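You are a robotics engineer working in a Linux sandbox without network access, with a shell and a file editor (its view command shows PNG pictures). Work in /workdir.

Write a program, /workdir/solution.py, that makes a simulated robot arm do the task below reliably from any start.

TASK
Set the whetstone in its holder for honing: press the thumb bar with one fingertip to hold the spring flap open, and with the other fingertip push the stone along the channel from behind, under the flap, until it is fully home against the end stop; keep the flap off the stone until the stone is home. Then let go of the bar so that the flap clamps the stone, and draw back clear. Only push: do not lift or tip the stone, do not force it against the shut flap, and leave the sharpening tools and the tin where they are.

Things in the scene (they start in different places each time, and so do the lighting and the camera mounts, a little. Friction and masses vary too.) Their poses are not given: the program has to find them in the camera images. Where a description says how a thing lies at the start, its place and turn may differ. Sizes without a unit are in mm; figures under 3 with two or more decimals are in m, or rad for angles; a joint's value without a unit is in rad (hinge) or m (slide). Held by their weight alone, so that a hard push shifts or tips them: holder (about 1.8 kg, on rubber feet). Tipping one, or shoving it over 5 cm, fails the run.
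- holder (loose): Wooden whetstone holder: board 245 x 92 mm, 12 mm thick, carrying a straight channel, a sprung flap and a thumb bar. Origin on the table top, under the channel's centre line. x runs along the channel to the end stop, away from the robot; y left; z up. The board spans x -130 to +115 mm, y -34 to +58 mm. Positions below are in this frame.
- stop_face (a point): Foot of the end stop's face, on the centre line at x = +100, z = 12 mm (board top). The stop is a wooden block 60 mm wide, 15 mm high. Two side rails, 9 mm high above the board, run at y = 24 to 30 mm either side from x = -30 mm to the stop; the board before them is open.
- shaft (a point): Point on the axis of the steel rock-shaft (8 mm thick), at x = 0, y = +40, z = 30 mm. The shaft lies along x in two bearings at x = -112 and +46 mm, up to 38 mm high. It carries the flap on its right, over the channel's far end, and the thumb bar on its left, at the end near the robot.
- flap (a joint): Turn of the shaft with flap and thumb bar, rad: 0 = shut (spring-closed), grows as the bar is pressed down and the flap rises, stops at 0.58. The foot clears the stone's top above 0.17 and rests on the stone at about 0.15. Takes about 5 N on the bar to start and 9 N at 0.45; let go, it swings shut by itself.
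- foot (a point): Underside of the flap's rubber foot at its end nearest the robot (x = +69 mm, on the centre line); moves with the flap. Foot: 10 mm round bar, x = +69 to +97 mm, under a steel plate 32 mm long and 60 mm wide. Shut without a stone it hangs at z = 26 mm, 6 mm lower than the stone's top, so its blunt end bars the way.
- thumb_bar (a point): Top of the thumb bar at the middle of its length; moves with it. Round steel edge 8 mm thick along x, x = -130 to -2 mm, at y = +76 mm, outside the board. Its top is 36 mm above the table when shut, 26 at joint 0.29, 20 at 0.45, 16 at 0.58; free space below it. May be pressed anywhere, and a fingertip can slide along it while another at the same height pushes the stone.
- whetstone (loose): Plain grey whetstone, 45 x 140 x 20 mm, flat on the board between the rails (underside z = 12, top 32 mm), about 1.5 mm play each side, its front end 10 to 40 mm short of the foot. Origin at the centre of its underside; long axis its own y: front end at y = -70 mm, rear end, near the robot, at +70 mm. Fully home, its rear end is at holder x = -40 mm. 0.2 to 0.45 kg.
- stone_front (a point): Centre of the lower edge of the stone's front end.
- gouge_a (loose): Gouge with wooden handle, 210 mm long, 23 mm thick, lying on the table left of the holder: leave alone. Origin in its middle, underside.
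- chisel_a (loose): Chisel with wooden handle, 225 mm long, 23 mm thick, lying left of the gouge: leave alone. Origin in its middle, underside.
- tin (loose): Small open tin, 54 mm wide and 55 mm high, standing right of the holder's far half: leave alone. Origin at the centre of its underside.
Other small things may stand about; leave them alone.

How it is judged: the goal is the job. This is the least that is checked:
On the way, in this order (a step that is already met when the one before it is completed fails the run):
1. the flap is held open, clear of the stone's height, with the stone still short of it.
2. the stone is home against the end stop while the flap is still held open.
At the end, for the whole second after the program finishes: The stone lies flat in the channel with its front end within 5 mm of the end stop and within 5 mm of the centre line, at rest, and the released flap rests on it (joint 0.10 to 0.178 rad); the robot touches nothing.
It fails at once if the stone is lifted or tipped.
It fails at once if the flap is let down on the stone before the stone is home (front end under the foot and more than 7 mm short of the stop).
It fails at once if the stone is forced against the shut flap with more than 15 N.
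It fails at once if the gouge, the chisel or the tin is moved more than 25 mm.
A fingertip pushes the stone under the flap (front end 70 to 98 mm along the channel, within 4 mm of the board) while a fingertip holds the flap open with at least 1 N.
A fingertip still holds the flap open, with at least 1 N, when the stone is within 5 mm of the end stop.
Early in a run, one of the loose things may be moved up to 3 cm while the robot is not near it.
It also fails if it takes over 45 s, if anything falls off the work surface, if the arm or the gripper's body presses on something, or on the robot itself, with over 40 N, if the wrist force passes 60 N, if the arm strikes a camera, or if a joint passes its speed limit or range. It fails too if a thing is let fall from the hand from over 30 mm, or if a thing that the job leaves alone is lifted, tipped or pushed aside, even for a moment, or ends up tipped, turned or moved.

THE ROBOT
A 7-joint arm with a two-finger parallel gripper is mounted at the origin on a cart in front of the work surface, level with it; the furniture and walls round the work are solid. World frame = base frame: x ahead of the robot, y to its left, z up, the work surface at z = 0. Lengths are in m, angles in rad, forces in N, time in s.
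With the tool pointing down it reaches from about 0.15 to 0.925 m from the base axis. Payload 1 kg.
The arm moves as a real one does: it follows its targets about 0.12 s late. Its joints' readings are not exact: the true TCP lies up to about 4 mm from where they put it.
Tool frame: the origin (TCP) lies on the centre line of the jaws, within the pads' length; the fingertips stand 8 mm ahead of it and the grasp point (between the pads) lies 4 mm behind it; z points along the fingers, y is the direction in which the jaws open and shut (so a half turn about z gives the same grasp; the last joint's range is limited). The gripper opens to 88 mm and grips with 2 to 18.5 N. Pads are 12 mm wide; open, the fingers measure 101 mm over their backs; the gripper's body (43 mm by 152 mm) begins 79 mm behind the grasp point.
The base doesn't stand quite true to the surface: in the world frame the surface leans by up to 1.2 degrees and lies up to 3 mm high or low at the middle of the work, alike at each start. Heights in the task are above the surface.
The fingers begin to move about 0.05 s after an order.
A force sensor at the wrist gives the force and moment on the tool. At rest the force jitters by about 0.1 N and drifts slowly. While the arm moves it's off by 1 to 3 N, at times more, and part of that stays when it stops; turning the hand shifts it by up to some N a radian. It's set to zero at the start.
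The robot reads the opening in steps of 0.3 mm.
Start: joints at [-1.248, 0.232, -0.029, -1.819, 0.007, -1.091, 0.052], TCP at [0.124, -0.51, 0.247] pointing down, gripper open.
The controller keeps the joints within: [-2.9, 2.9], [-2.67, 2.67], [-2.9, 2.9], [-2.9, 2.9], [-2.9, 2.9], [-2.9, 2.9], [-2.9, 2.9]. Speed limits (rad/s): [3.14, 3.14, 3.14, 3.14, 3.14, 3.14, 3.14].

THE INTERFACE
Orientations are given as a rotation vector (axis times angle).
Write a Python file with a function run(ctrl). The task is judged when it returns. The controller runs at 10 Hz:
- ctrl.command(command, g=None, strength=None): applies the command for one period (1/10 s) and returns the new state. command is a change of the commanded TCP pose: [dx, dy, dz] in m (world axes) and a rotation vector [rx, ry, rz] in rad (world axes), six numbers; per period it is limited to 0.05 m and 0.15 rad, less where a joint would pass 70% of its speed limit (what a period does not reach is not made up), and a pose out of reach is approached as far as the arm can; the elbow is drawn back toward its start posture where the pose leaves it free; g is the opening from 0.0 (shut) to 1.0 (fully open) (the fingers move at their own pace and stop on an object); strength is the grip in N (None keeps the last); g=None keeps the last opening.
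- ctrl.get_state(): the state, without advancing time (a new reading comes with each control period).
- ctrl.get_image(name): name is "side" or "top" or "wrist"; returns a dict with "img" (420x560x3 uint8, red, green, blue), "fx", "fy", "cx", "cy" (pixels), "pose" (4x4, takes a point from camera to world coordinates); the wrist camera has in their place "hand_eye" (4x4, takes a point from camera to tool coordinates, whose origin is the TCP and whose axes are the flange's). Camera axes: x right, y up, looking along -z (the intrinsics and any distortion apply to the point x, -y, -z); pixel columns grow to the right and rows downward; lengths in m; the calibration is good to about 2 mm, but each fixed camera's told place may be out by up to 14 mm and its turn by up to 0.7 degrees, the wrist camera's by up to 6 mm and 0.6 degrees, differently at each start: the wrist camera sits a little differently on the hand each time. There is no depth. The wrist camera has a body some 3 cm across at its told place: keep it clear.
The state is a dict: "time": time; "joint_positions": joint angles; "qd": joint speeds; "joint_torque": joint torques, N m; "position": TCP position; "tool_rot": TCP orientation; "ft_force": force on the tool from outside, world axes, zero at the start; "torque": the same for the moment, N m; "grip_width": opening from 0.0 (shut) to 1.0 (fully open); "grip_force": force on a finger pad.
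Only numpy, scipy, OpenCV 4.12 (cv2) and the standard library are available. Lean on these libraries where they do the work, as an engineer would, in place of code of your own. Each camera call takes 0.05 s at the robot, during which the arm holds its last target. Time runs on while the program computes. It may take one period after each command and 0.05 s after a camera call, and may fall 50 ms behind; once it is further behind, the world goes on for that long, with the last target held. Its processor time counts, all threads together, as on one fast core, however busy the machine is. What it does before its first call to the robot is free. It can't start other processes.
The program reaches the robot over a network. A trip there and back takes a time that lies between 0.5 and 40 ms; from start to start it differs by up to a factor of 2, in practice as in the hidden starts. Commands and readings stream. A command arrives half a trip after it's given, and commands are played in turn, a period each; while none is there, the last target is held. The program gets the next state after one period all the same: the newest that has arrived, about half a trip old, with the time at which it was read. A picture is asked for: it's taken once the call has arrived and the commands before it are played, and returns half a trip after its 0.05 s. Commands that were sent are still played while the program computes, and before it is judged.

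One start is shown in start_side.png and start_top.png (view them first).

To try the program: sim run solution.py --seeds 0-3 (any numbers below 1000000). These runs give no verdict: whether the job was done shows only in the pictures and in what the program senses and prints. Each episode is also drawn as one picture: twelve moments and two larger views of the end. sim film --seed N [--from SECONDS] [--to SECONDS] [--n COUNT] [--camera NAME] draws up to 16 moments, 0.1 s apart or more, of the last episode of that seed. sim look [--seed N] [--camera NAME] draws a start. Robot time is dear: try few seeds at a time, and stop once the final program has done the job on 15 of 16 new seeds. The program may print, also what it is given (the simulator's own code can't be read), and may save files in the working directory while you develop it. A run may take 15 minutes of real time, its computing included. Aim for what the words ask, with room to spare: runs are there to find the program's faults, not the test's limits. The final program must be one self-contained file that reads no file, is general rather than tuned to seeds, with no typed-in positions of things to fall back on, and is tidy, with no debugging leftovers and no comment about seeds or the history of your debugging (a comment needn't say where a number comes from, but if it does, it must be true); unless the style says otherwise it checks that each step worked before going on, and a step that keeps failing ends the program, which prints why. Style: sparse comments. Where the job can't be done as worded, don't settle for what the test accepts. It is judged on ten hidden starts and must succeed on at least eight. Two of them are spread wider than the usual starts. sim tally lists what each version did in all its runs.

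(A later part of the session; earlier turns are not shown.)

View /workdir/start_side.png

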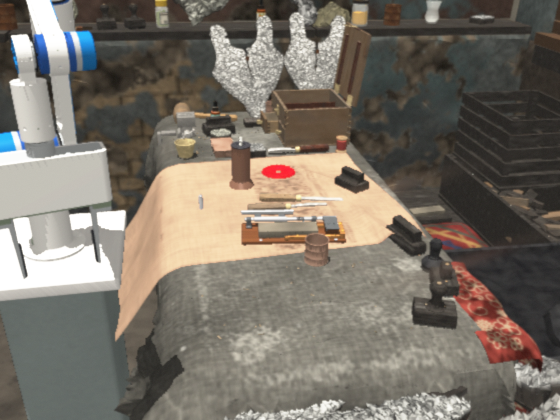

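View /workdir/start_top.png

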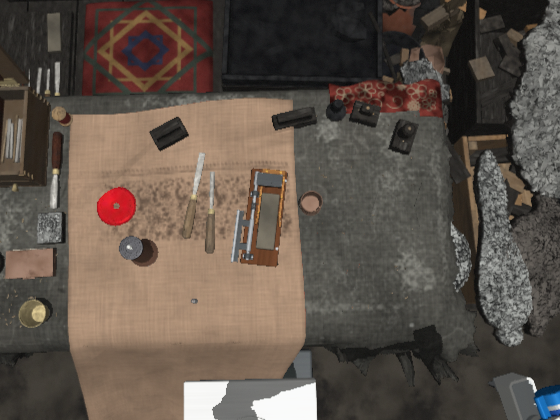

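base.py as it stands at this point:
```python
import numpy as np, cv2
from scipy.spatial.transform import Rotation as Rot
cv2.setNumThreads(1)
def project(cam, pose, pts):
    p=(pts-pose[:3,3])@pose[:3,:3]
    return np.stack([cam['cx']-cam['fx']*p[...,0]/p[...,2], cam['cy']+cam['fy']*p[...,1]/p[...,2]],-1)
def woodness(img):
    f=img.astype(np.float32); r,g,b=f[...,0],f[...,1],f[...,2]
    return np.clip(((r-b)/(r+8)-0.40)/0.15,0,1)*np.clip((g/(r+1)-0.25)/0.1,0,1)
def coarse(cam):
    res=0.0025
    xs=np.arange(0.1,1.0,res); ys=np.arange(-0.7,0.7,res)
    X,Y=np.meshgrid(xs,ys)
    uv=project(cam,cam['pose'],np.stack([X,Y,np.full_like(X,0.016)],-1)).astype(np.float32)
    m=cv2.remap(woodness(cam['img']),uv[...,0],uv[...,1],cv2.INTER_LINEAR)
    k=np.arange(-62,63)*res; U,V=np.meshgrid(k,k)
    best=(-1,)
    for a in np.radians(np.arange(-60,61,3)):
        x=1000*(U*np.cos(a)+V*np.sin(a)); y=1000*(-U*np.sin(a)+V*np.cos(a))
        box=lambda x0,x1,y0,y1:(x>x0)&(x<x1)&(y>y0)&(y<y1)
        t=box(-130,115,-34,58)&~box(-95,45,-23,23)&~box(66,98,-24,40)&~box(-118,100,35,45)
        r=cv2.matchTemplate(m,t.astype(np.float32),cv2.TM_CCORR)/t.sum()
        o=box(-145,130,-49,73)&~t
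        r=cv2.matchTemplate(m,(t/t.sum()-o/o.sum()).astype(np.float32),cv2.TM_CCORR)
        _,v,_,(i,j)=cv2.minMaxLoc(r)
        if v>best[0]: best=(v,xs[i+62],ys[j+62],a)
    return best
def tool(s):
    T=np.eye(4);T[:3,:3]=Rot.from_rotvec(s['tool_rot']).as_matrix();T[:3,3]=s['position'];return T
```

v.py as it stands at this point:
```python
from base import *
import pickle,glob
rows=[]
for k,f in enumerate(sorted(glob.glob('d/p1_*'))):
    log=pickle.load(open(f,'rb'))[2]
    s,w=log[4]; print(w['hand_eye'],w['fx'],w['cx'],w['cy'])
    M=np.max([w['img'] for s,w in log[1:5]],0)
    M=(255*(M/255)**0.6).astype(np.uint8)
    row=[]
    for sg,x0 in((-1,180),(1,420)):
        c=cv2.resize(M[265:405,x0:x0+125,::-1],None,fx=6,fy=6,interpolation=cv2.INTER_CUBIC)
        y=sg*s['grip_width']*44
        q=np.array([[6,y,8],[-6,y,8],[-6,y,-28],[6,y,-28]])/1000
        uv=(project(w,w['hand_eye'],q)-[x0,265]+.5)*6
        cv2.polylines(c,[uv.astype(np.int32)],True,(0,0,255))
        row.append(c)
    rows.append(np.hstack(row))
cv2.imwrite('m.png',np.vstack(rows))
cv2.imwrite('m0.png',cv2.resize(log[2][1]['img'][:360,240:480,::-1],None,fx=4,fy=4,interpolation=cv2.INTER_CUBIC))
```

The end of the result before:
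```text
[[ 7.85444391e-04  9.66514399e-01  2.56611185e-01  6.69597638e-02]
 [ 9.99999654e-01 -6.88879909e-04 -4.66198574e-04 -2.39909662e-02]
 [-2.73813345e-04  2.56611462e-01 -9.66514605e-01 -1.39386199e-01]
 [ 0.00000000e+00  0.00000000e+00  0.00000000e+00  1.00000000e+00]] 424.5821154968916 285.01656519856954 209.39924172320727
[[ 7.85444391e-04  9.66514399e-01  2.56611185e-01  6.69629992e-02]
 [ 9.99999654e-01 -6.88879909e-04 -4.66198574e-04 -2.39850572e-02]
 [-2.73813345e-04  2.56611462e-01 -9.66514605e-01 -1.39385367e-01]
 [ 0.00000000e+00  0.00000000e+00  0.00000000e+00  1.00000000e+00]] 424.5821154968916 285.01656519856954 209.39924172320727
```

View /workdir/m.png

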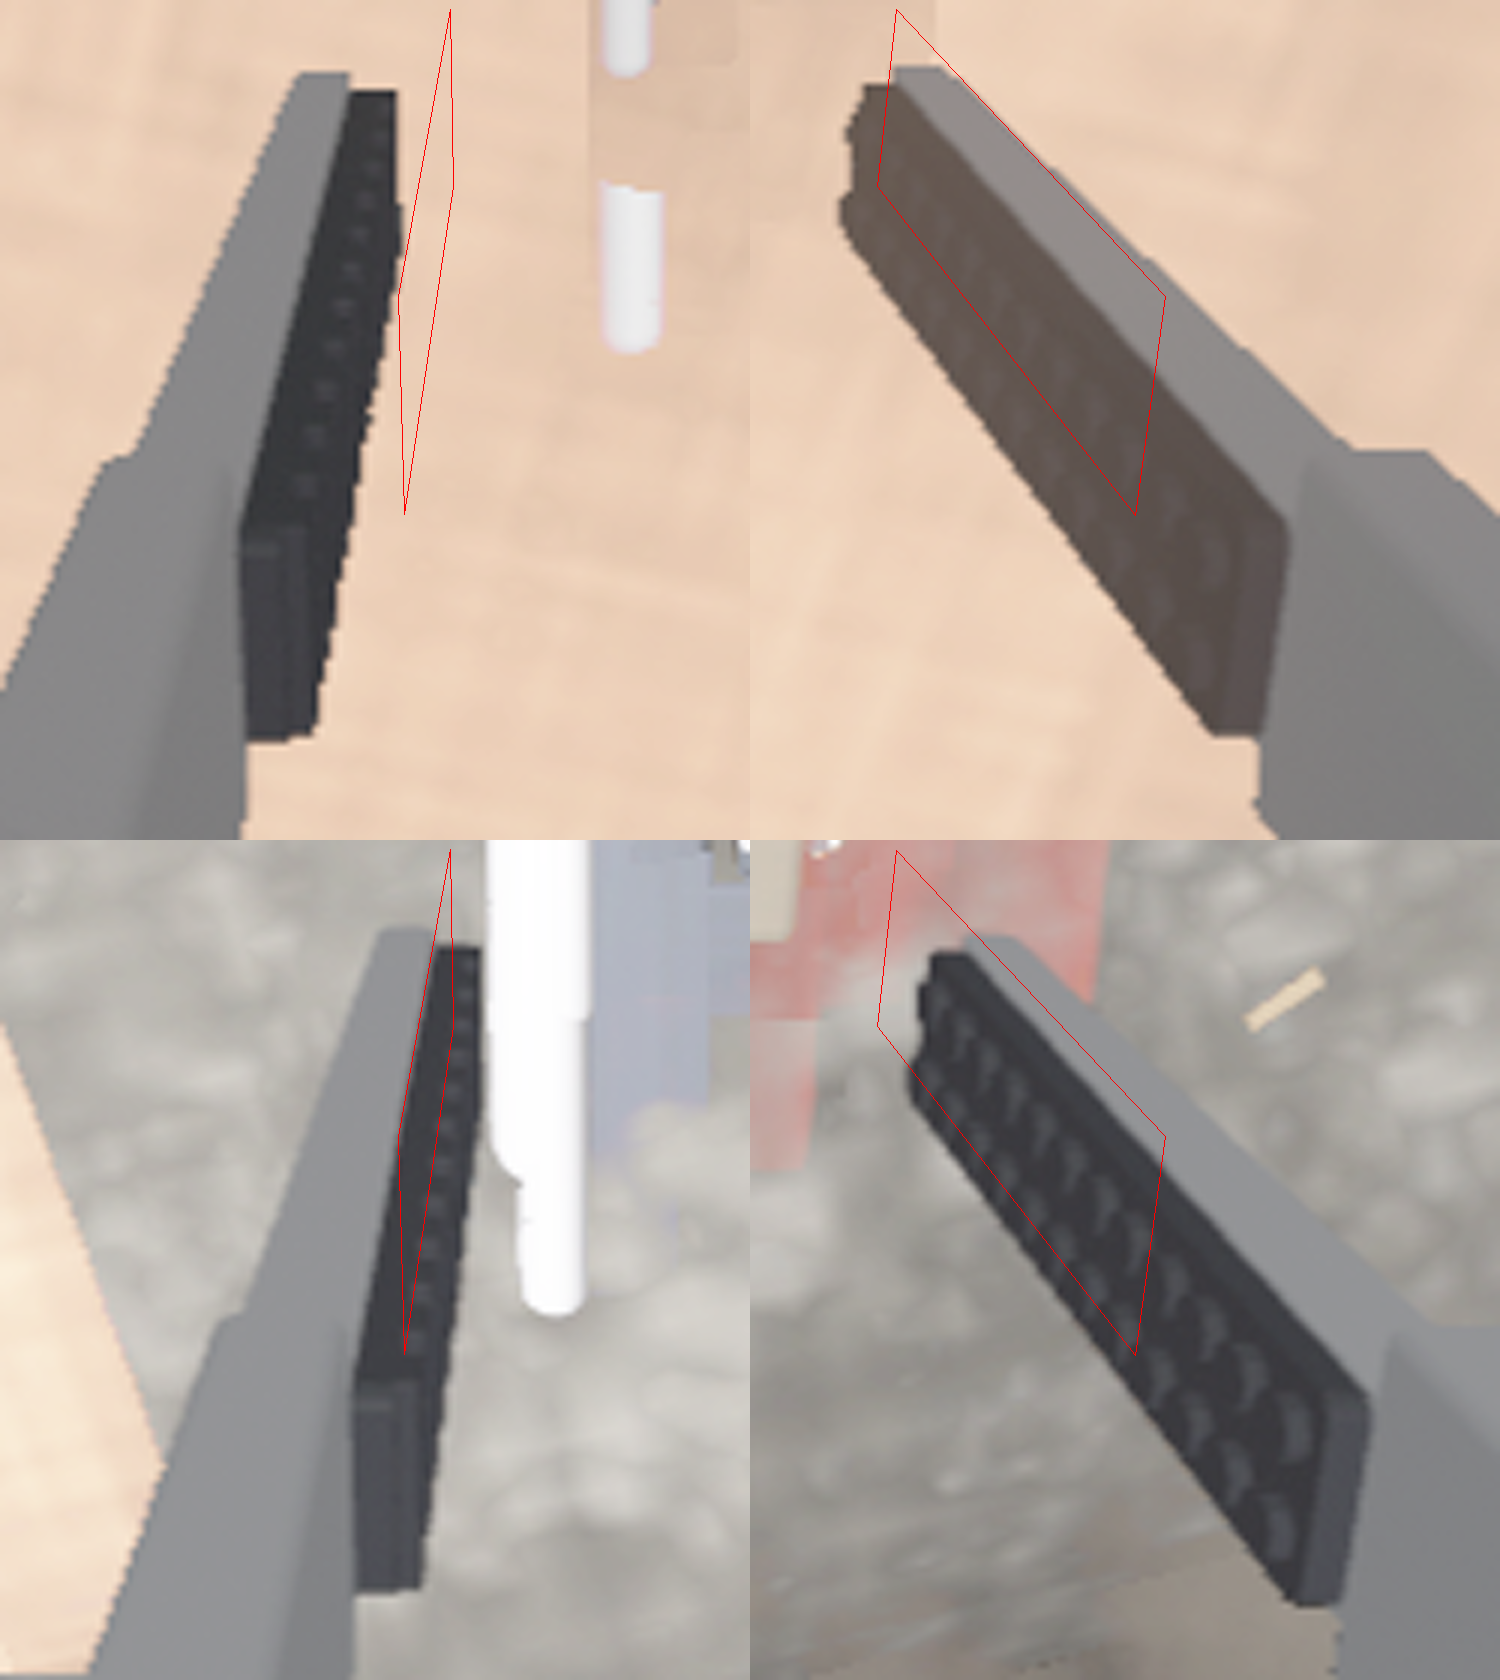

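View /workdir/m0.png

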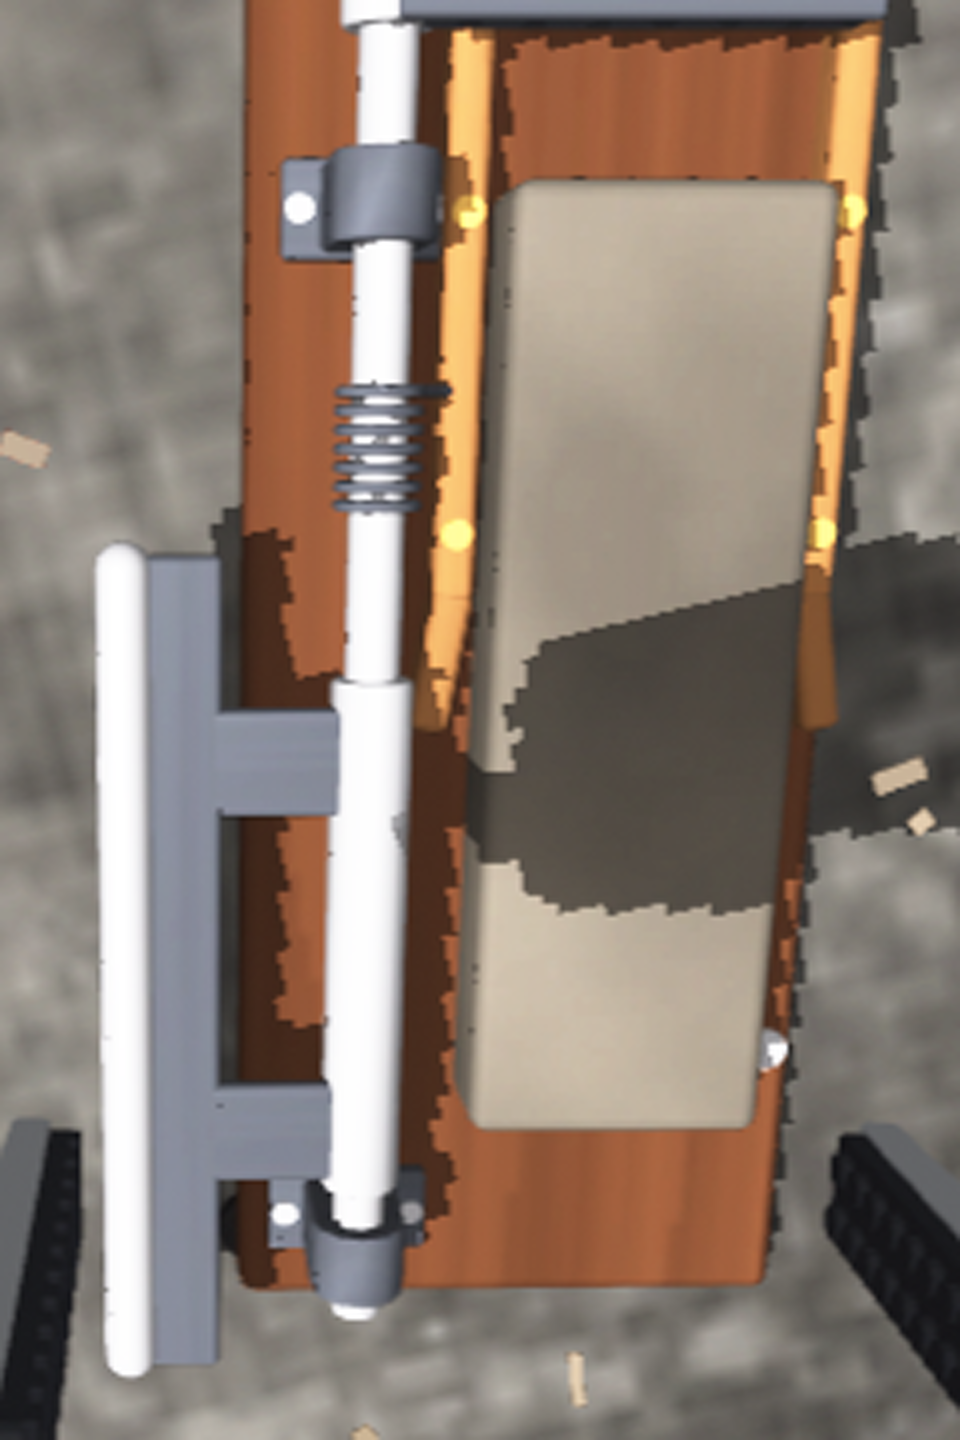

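```bash
cd /workdir; cat > v.py <<'E'
from base import *
import pickle,glob
np.set_printoptions(precision=2,suppress=True)
fs=sorted(glob.glob('d/p1_*'))
P=[dict(padtip_in=((398,90),(864,85)),padtip_out=((347,90),(900,85)),tip_in=((350,72),(893,66)),tip_out=((298,72),(945,66)),tipback_in=((402,240),(838,222)),root_back_in=((314,737),(1213,737)),root_back_out=((246,741),(1260,738)),root_front_out=((240,530),(1290,528))),
   dict(padtip_in=((481,946),(931,952)),padtip_out=((435,946),(968,952)),tip_in=((432,928),(965,934)),tip_out=((380,928),(1015,936)),tipback_in=((483,1100),(908,1092)),root_back_in=((420,1588),(1295,1606)),root_back_out=((355,1592),(1338,1606)),root_front_out=((353,1385),(1371,1398)))]
for k,f in enumerate(fs):
    s,w=pickle.load(open(f,'rb'))[2][4]; H=w['hand_eye']; print(s['grip_width']*88)
    def ray(u,v): 
        d=H[:3,:3]@np.array([(u-w['cx'])/w['fx'],-(v-w['cy'])/w['fy'],-1]); return d/d[2]
    for n,(l,r) in P[k].items():
        a=ray(l[0]/6-.5+180,(l[1]-840*k)/6-.5+265); b=ray((r[0]-750)/6-.5+420,(r[1]-840*k)/6-.5+265)
        for off in ([0.,0.4] if n.endswith('in') and n!='tip_in' else [2.6,3] if n!='tip_out' else [5.5,6]):
            z=(s['grip_width']*88+2*off)/(b[1]-a[1])
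            print(n,off,H[:3,3]*1000+z*(a+b)/2)
E
python3 v.py
```

```text
70.49986382206083
padtip_in 0.0 [ 2.46 -2.99  4.24]
padtip_in 0.4 [ 1.72 -2.76  5.87]
padtip_out 2.6 [ 2.55 -3.48  4.04]
padtip_out 3 [ 1.87 -3.26  5.56]
tip_in 2.6 [ 3.12 -3.44  5.5 ]
tip_in 3 [ 2.45 -3.22  7.03]
tip_out 5.5 [ 3.58 -3.59  4.46]
tip_out 6 [ 2.8  -3.34  6.23]
tipback_in 0.0 [-7.98 -3.13  5.83]
tipback_in 0.4 [-8.83 -2.9   7.47]
root_back_in 0.0 [ -7.8   -2.81 -42.31]
root_back_in 0.4 [ -8.65  -2.57 -41.21]
root_back_out 2.6 [ -8.02  -3.25 -42.2 ]
root_back_out 3 [ -8.81  -3.04 -41.18]
root_front_out 2.6 [  2.39  -3.17 -41.87]
root_front_out 3 [  1.71  -2.95 -40.84]
70.49986382206083
padtip_in 0.0 [0.3  1.96 5.86]
padtip_in 0.4 [-0.46  2.25  7.5 ]
padtip_out 2.6 [0.24 1.7  5.99]
padtip_out 3 [-0.47  1.97  7.52]
tip_in 2.6 [1.32 1.52 6.27]
tip_in 3 [0.62 1.79 7.81]
tip_out 5.5 [1.67 1.3  5.34]
tip_out 6 [0.87 1.61 7.11]
tipback_in 0.0 [-10.22   1.87   6.81]
tipback_in 0.4 [-11.1    2.16   8.47]
root_back_in 0.0 [ -9.75   1.77 -41.13]
root_back_in 0.4 [-10.62   2.06 -40.02]
root_back_out 2.6 [-10.2    1.39 -40.7 ]
root_back_out 3 [-11.02   1.66 -39.65]
root_front_out 2.6 [  0.26   1.55 -40.36]
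root_front_out 3 [ -0.44   1.82 -39.31]
```

```bash
cd /workdir; cat > vis.py <<'E'
"""Hold the flap open with one fingertip and push the whetstone home with the other."""
import cv2
import numpy as np
from scipy.optimize import least_squares
from scipy.spatial.transform import Rotation as Rot

cv2.setNumThreads(1)

# All lengths are in mm. Holder frame: x along the channel, y left, z up.
JAW_SPAN = 88.0
TIP_AHEAD = 8.0
TIP_HALF_WIDTH = 6.0
TIP_MIDDLE = 3.2  # from the pad's face to the middle of the fingertip
SHAFT_Y, SHAFT_Z = 40.0, 30.0
BAR_Y, BAR_TOP, BAR_RADIUS = 76.0, 36.0, 4.0
BOARD_TOP, STONE_TOP = 12.0, 32.0
STONE_LENGTH, STONE_HALF_WIDTH = 140.0, 22.5
REAR_HOME = -40.0


class Failure(Exception):
    pass


def frame(position, rotvec):
    pose = np.eye(4)
    pose[:3, :3] = Rot.from_rotvec(rotvec).as_matrix()
    pose[:3, 3] = position
    return pose


def apply(pose, points):
    return np.asarray(points, float) @ pose[:3, :3].T + pose[:3, 3]


def in_mm(pose):
    pose = np.array(pose, float)
    pose[:3, 3] *= 1000
    return pose


def project(shot, camera, points):
    p = apply(np.linalg.inv(camera), points)
    return np.stack([shot["cx"] - shot["fx"] * p[..., 0] / p[..., 2],
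                     shot["cy"] + shot["fy"] * p[..., 1] / p[..., 2]], -1)


def sample(image, uv):
    uv = uv.astype(np.float32)
    return cv2.remap(image, uv[..., 0], uv[..., 1], cv2.INTER_LINEAR)


def woodness(rgb):
    """1 on the holder's red-brown and orange wood, lit or shaded; 0 on cloth, steel and stone."""
    r, g, b = np.moveaxis(rgb.astype(np.float32), -1, 0)
    return np.clip(((r - b) / (r + 8) - 0.38) / 0.12, 0, 1) * np.clip((g / (r + 1) - 0.25) / 0.1, 0, 1)


def search_holder(shot, camera, centre, reach, yaws, step):
    """Match the pattern of the holder's bare wood to the picture, rectified onto the table."""
    half = int(155 / step)
    count = half + int(reach / step)
    axis = np.arange(-count, count + 1) * step
    gx, gy = np.meshgrid(centre[0] + axis, centre[1] + axis)
    uv = project(shot, camera, np.stack([gx, gy, np.full_like(gx, 20)], -1))
    wood = sample(woodness(shot["img"]), uv)
    u, v = np.meshgrid(*[np.arange(-half, half + 1) * step] * 2)
    best, pose = 0.0, None
    for yaw in yaws:
        x, y = u * np.cos(yaw) + v * np.sin(yaw), v * np.cos(yaw) - u * np.sin(yaw)

        def box(x0, x1, y0, y1):
            return (x > x0) & (x < x1) & (y > y0) & (y < y1)

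        bare = box(-130, 115, -34, 58) & ~(box(-95, 45, -23, 23) | box(66, 98, -24, 40) | box(-118, 100, 35, 45))
        other = box(-145, 130, -49, 73) & ~bare
        pattern = (bare / bare.sum() - other / other.sum()).astype(np.float32)
        _, score, _, (i, j) = cv2.minMaxLoc(cv2.matchTemplate(wood, pattern, cv2.TM_CCORR))
        if score > best:
            best, pose = score, frame([gx[0, i + half], gy[j + half, 0], 0], [0, 0, yaw])
    if best < 0.2:
        raise Failure("the holder is not in the picture")
    return pose


def edge(start, end, inside, spacing=3.0):
    """Points along an edge, each with its direction and a direction to the edge's marked side."""
    start, end = np.array(start, float), np.array(end, float)
    length = np.linalg.norm(end - start)
    points = np.linspace(start, end, max(3, int(length / spacing)))
    return np.stack(np.broadcast_arrays(points, (end - start) / length, np.array(inside, float)), 1)


def edge_normals(shot, camera, edges):
    uv = project(shot, camera, edges[:, 0])
    along = project(shot, camera, edges[:, 0] + edges[:, 1]) - uv
    normal = along[:, ::-1] * [1, -1] / np.linalg.norm(along, axis=1, keepdims=True)
    inside = project(shot, camera, edges[:, 0] + edges[:, 2]) - uv
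    return uv, normal * np.sign((normal * inside).sum(1, keepdims=True))


def scan(image, uv, normal, reach):
    """Half-pixel profiles across the edges: offsets, the step in value, and the values on each side."""
    offsets = np.arange(-reach - 2, reach + 2.1, 0.5)
    profile = sample(image, uv[:, None] + offsets[:, None] * normal[:, None])
    return offsets[4:-4], profile[:, 6:-2] - profile[:, 2:-6], profile[:, :-8], profile[:, 8:]


def peaks(offsets, strength):
    best = strength.argmax(1)
    top = strength.max(1, keepdims=True)
    near = np.abs(offsets - offsets[best, None]) < 1.6
    weight = near * np.maximum(strength - 0.5 * top, 0) + 1e-9 * near
    return (weight * offsets).sum(1) / weight.sum(1), top[:, 0]


def pad_edges(width):
    """Outline of the two black pads in the tool frame, as seen from the wrist camera."""
    edges = []
    for side in (-1, 1):
        face, back = side * (width / 2 + 0.1), side * (width / 2 + 2.7)
        edges += [edge((-5.1, face, 4), (-5.1, face, -38), (1, 0, 0)),
                  edge((5.1, back, 4), (5.1, back, -38), (0, -side, 0)),
                  edge((4, face, 7), (-4, face, 7), (0, side, 0), 1.5),
                  edge((4, back, -40), (-4, back, -40), (0, -side, 0), 1.5),
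                  edge((5.1, face + side * 0.6, 7), (5.1, back - side * 0.6, 7), (-1, 0, 0)),
                  edge((-5.1, face + side * 0.6, -40), (-5.1, back - side * 0.6, -40), (1, 0, 0))]
    return np.concatenate(edges)


def calibrate_camera(shots):
    """Correct the wrist camera's pose on the hand from where it sees the pads."""
    shot = shots[-1]
    told = in_mm(shot["hand_eye"])
    edges = pad_edges(shot["width"])
    brightest = np.max([s["img"].mean(2) for s in shots], 0)
    dark = -np.log(brightest + 20).astype(np.float32)

    def camera(q):
        return told @ frame(q[:3], q[3:])

    def darkening(q):
        uv, normal = edge_normals(shot, camera(np.r_[q, 0, 0, 0]), edges)
        return np.clip(sample(dark, (uv + 2 * normal)[None]) - sample(dark, (uv - 2 * normal)[None]), -0.6, 0.6).sum()

    def darkening_map(depth):
        uv, normal = edge_normals(shot, camera([0, 0, depth, 0, 0, 0]), edges)
        distance = -apply(np.linalg.inv(camera([0, 0, depth, 0, 0, 0])), edges[:, 0])[:, 2:]
        moved = uv + shifts[:, None] * [-shot["fx"], shot["fy"]] / distance
        return np.clip(sample(dark, moved + 2 * normal) - sample(dark, moved - 2 * normal), -0.6, 0.6).sum(1)

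    shifts = np.mgrid[-10:10.1:0.5, -10:10.1:0.5].reshape(2, -1).T
    depths = np.arange(-8, 8.1, 1.0)
    scores = np.array([darkening_map(d) for d in depths])
    d, s = np.unravel_index(scores.argmax(), scores.shape)
    q = np.r_[shifts[s], depths[d], 0, 0, 0]
    spread = np.array([4, 4, 4, 0.003, 0.003, 0.003])
    for reach in (4, 2.5, 2.5):
        uv, normal = edge_normals(shot, camera(q), edges)
        offsets, step, _, _ = scan(dark, uv, normal, reach)
        shift, strength = peaks(offsets, step)
        found, seen = uv + shift[:, None] * normal, strength > 0.12

        def misfit(q):
            return ((project(shot, camera(q), edges[:, 0]) - found) * normal).sum(1)[seen]

        q = least_squares(lambda q: np.r_[misfit(q), q / spread], q, x_scale=spread, loss="soft_l1").x
    if DEBUG: DEBUG('cal',q,misfit(q),len(edges),shot,project(shot,camera(q),edges[:,0]),found[seen])
    if np.sum(np.abs(misfit(q)) < 1.2) < 0.6 * len(edges):
        raise Failure("the finger pads were not found in the wrist picture")
    return camera(q)


def rod_edges(eye, y, z, radius, spans):
    """The two outlines of a rod lying along x, seen from eye, marked on their outer sides."""
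    sight = np.array([0, eye[1] - y, eye[2] - z])
    across = np.cross([1, 0, 0], sight) / np.linalg.norm(sight)
    return [edge([x0, y, z] + side * radius * across, [x1, y, z] + side * radius * across, side * across)
            for x0, x1 in spans for side in (-1, 1)]


def holder_edges(eye):
    """Edges of the holder's fixed parts that have wood on the marked side."""
    return np.concatenate(
        [edge((-129.7, -31, 11.7), (-129.7, 28, 11.7), (1, 0, 0)),
         edge((-127, -33.7, 11.7), (-104, -33.7, 11.7), (0, 1, 0)),
         edge((3, 57.9, 11), (110, 57.9, 11), (0, -1, 0))]
        + rod_edges(eye, SHAFT_Y, SHAFT_Z, 4.0, [(-26, -2), (19, 37), (54, 64)])
        + rod_edges(eye, SHAFT_Y, SHAFT_Z, 5.5, [(-82, -55)]))


def stone_edges():
    """Edges of the stone, with wood on the marked side; origin under the middle of its rear end."""
    top, side = STONE_TOP - 0.4, STONE_HALF_WIDTH - 0.4
    return np.concatenate([edge((0.4, -19, top), (0.4, 19, top), (-1, 0, 0), 2),
                           edge((STONE_LENGTH - 0.4, -18, top), (STONE_LENGTH - 0.4, 18, top), (1, 0, 0), 2),
                           edge((4, -side, top), (130, -side, top), (0, -1, 0), 6)])
DEBUG=None
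E
cat > v.py <<'E'
import vis; from vis import *
import pickle,glob,time
np.set_printoptions(precision=3,suppress=True)
def dbg(k,q,m,n,shot,uv,found):
    print(k,q,np.sum(abs(m)<1.2),n,m.std())
    c=cv2.resize(shot['img'][260:410,200:540,::-1],None,fx=4,fy=4)
    for p in uv: cv2.circle(c,tuple(((p-[200,260]+.5)*4).astype(int)),2,(0,0,255),-1)
    out.append(c)
vis.DEBUG=dbg; out=[]
for k,f in enumerate(sorted(glob.glob('d/p1_*'))):
    top,_,log=pickle.load(open(f,'rb'))
    S=[dict(w,width=s['grip_width']*88,tool=frame(s['position']*1000,s['tool_rot'])) for s,w in log]
    t=time.time();he=calibrate_camera(S[1:5]);print(time.time()-t)
    for i in (1,2,3,4,6): calibrate_camera([S[i]])
    out=out[:k+1]
cv2.imwrite('m.png',np.vstack(out))
E
python3 v.py
```

View /workdir/m.png

```text
cal [ 3.329  3.417 -1.198  0.     0.    -0.005] 87 88 0.40901111256790135
0.12121796607971191
cal [ 3.341  3.44  -1.163  0.     0.001 -0.005] 87 88 0.39097724445895715
cal [ 3.326  3.431 -1.177  0.     0.    -0.005] 87 88 0.39541188729958027
cal [ 3.347  3.419 -1.19   0.     0.001 -0.005] 87 88 0.40960047407379774
cal [ 3.339  3.422 -1.188  0.     0.001 -0.005] 87 88 0.4139092115972225
cal [ 3.572  3.198 -1.569  0.001  0.002 -0.005] 88 88 0.384594290179688
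cal [-0.962  5.242  1.123 -0.001  0.006  0.002] 88 88 0.3719976333893638
0.0761256217956543
cal [-1.057  5.291  1.076 -0.001  0.005  0.002] 87 88 0.3764296087566605
cal [-1.04   5.231  1.091 -0.001  0.005  0.002] 88 88 0.3584213105365342
cal [-1.041  5.26   1.09  -0.001  0.005  0.002] 88 88 0.3581662629211536
cal [-0.939  5.268  1.136 -0.001  0.006  0.002] 88 88 0.370727952530899
cal [-0.715  4.94   0.683  0.     0.007  0.001] 73 88 0.392987995762677
```

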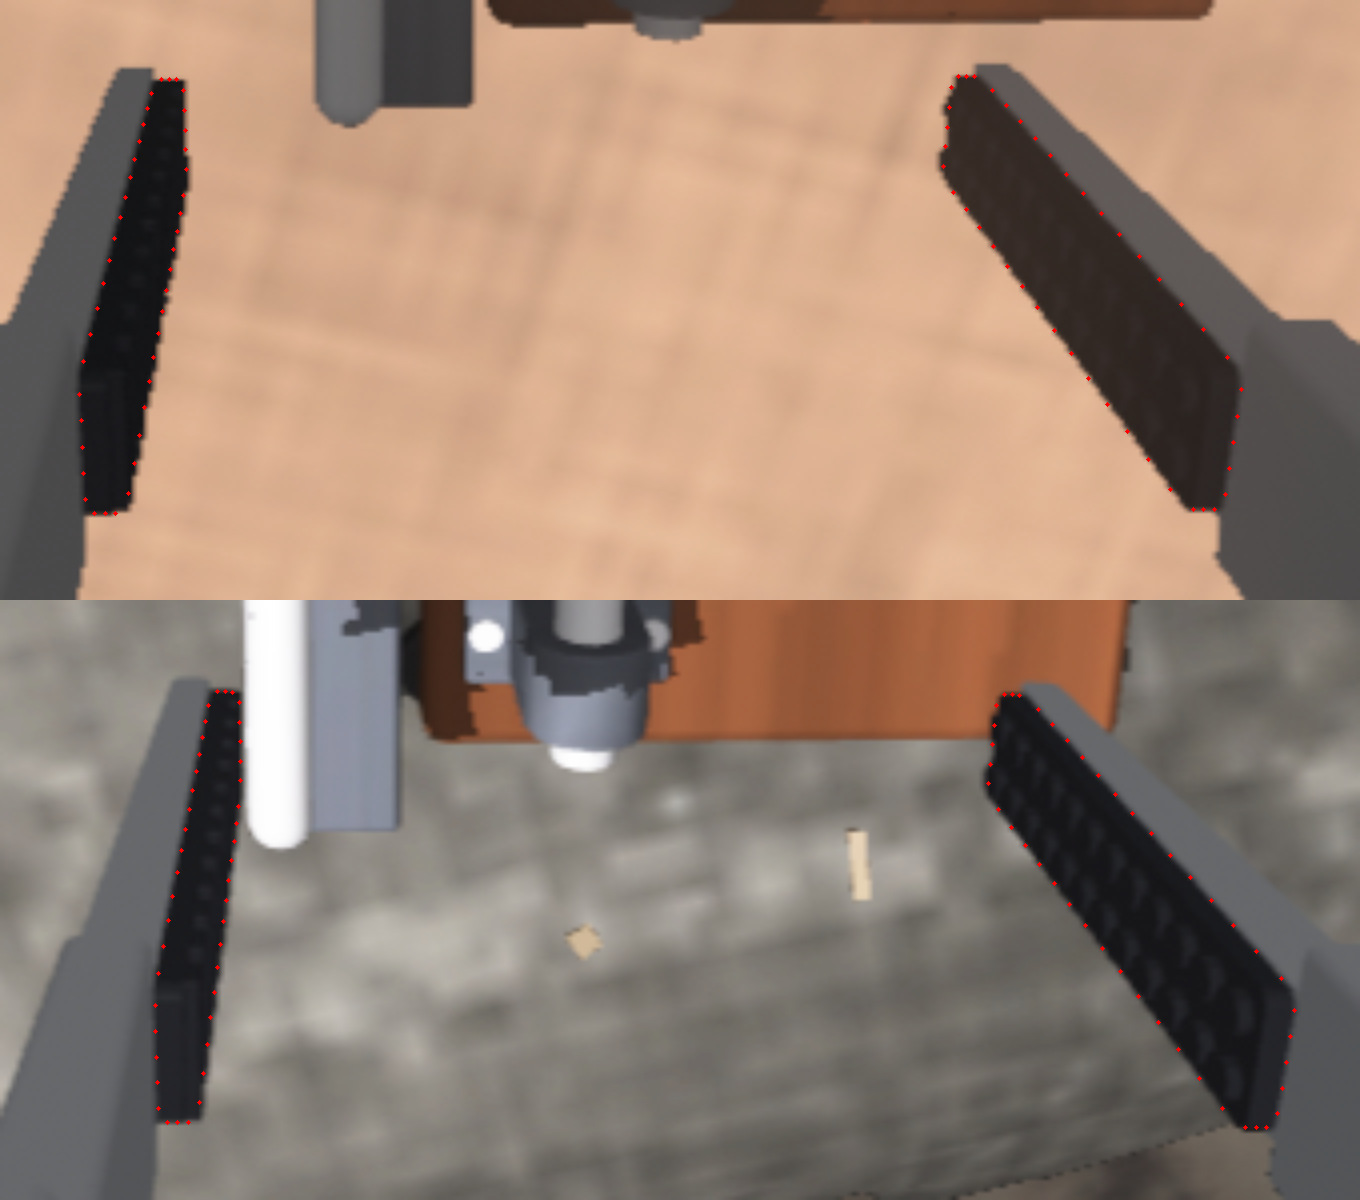

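```bash
cd /workdir; python3 - <<'E'
s=open('vis.py').read()
s=s.replace('DEBUG=None\n','''

def hidden_by_fingers(shot, hand_eye, uv):
    hidden = np.zeros(shot["img"].shape[:2], np.uint8)
    for side in (-1, 1):
        corners = [(x, side * (shot["width"] / 2 + y), z) for x in (-8, 8) for y in (-2, 9) for z in (10, -70)]
        cv2.fillConvexPoly(hidden, cv2.convexHull(project(shot, hand_eye, corners).astype(np.int32)), 1)
    return sample(hidden, uv[None])[0] > 0


def find_stone(shot, camera):
    """Holder x of the stone's rear end: where its grey top gives way to wood."""
    rears = np.arange(-128, -30, 0.5)
    x, y = np.meshgrid(rears, np.arange(6.0, 19))
    wood = sample(woodness(shot["img"]), project(shot, camera, np.stack([x, y, np.full_like(x, STONE_TOP)], -1)))
    drop = np.convolve(wood.mean(0), np.repeat([-1, 1], 6) / 6, "same")
    if drop.max() < 0.5:
        raise Failure("the stone's rear end was not seen")
    return rears[drop.argmax()]


def fit_holder(shot, hand_eye, guess, reaches):
    """Fit the holder's pose and the stone's place in it to the edges in one wrist picture."""
    eye = shot["tool"] @ hand_eye
    image = shot["img"].astype(np.float32)
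    height, width = image.shape[:2]
    upright = frame(guess[:3, 3], [0, 0, np.arctan2(guess[1, 0], guess[0, 0])])
    fixed = holder_edges((np.linalg.inv(guess) @ eye)[:3, 3])
    stone = stone_edges()
    on_stone = np.arange(len(fixed) + len(stone)) >= len(fixed)

    def holder(q):
        return upright @ frame(q[:3], q[3:6])

    def camera(q):
        return np.linalg.inv(holder(q)) @ eye

    def edges(q):
        moved = stone @ Rot.from_rotvec([0, 0, q[8]]).as_matrix().T
        moved[:, 0, :2] += q[6:8]
        return np.concatenate([fixed, moved])

    q = np.zeros(9)
    spread = np.array([30, 30, 6, 0.012, 0.012, 0.2, 1e3, 1.5, 0.02])
    for number, reach in enumerate(reaches):
        if number == 1:
            q[6] = find_stone(shot, camera(q))
        uv, normal = edge_normals(shot, camera(q), edges(q))
        visible = np.all((uv > 4) & (uv < [width - 5, height - 5]), 1) & ~hidden_by_fingers(shot, hand_eye, uv)
        visible &= ~on_stone | (number > 0)
        offsets, step, outside, inside = scan(image, uv, normal, reach)
        border = woodness(inside) - woodness(outside) > 0.4
        shift, strength = peaks(offsets, border * np.linalg.norm(step, axis=2))
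        found, seen = uv + shift[:, None] * normal, visible & (strength > 8)

        def misfit(q):
            return ((project(shot, camera(q), edges(q)[:, 0]) - found) * normal).sum(1)

        q = least_squares(lambda q: np.r_[misfit(q)[seen], q / spread], q, x_scale=spread,
                          loss="cauchy", f_scale=reach / 3, max_nfev=15).x
    good = seen & (np.abs(misfit(q)) < 1.5)
    if DEBUG: DEBUG('fit',holder(q),q,good,visible,misfit(q),shot,camera(q),edges(q),found)
    if good.sum() < max(30, 0.6 * visible.sum()):
        raise Failure("the holder's edges do not fit the wrist picture")
    return holder(q), q[6]
DEBUG=None
''')
open('vis.py','w').write(s)
E
cat > v.py <<'E'
import vis; from vis import *
import pickle,glob,time
np.set_printoptions(precision=2,suppress=True)
def dbg(k,*a):
    if k=='cal': return
    H,q,good,vis_,m,shot,cam,E,found=a
    print(H[:3,3],np.degrees(Rot.from_matrix(H[:3,:3]).as_euler('ZYX')),q[6:],good.sum(),vis_.sum(),m[good].std())
    c=cv2.resize(shot['img'][:380,250:540,::-1],None,fx=2,fy=2)
    D=lambda p:tuple(((p-[250,0]+.5)*2).astype(int))
    for p,g,v in zip(project(shot,cam,E[:,0]),good,vis_):
        if v: cv2.circle(c,D(p),1,(0,255,0) if g else (255,0,0),-1)
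    for p in project(shot,cam,np.concatenate(rod_edges(cam[:3,3],76,32,4,[(-130,-2)]))[:,0]): cv2.circle(c,D(p),1,(0,0,255),-1)
    out.append(c)
    X,Y=np.meshgrid(np.arange(10,-140,-.125),np.arange(90,-40,-.125),indexing='ij')
    r=sample(shot['img'],project(shot,cam,np.stack([X,Y,X*0+33],-1)))[...,::-1].copy()
    r[::80]=(0,255,0); r[:,::80]=(0,255,0); cv2.imwrite('m0.png',r)
vis.DEBUG=dbg; out=[]
for k,f in enumerate(sorted(glob.glob('d/p1_*'))):
    top,_,log=pickle.load(open(f,'rb'))
    S=[dict(w,width=s['grip_width']*88,tool=frame(s['position']*1000,s['tool_rot'])) for s,w in log]
    he=calibrate_camera(S[1:2])
    H=search_holder(top,in_mm(top['pose']),(550,0),600,np.radians(np.arange(-60,61,4)),3);print(H[:2,3])
    yaw=np.arctan2(H[1,0],H[0,0])
    H=search_holder(S[1],S[1]['tool']@he,H[:2,3],70,yaw+np.radians(np.arange(-20,21,2)),2);print(H[:2,3],np.degrees(np.arctan2(H[1,0],H[0,0])))
    for i in (1,2,3,4):
        t=time.time();H,r=fit_holder(S[i],he,H,(10,6,3,2));print(time.time()-t)
cv2.imwrite('m.png',np.vstack([np.hstack(out[:4]),np.hstack(out[4:])]))
E
python3 v.py
```

View /workdir/m.png

View /workdir/m0.png

```text
[559.   6.]
[571. -10.] 13.999999999999996
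[569.76  -9.76  -3.52] [15.05 -0.07  2.87] [-98.18   0.25  -0.01] 132 157 0.3233091004002805
0.16593575477600098
[570.15 -10.    -3.08] [15.1  -0.33  2.96] [-98.13  -0.02  -0.  ] 104 133 0.31344457071116727
0.1305692195892334
[589.66  18.54  59.25] [10.21  8.58 22.04] [-110.74    0.      0.05] 47 70 0.4286310994799803
0.10341477394104004
[583.74  21.06  46.7 ] [15.19 -0.05  0.14] [-104.44    0.43   -0.03] 34 73 0.3657383737167144
Traceback (most recent call last):
  File "/workdir/v.py", line 26, in <module>
    t=time.time();H,r=fit_holder(S[i],he,H,(10,6,3,2));print(time.time()-t)
                      ~~~~~~~~~~^^^^^^^^^^^^^^^^^^^^^^
  File "/workdir/vis.py", line 261, in fit_holder
    raise Failure("the holder's edges do not fit the wrist picture")
vis.Failure: the holder's edges do not fit the wrist picture
```

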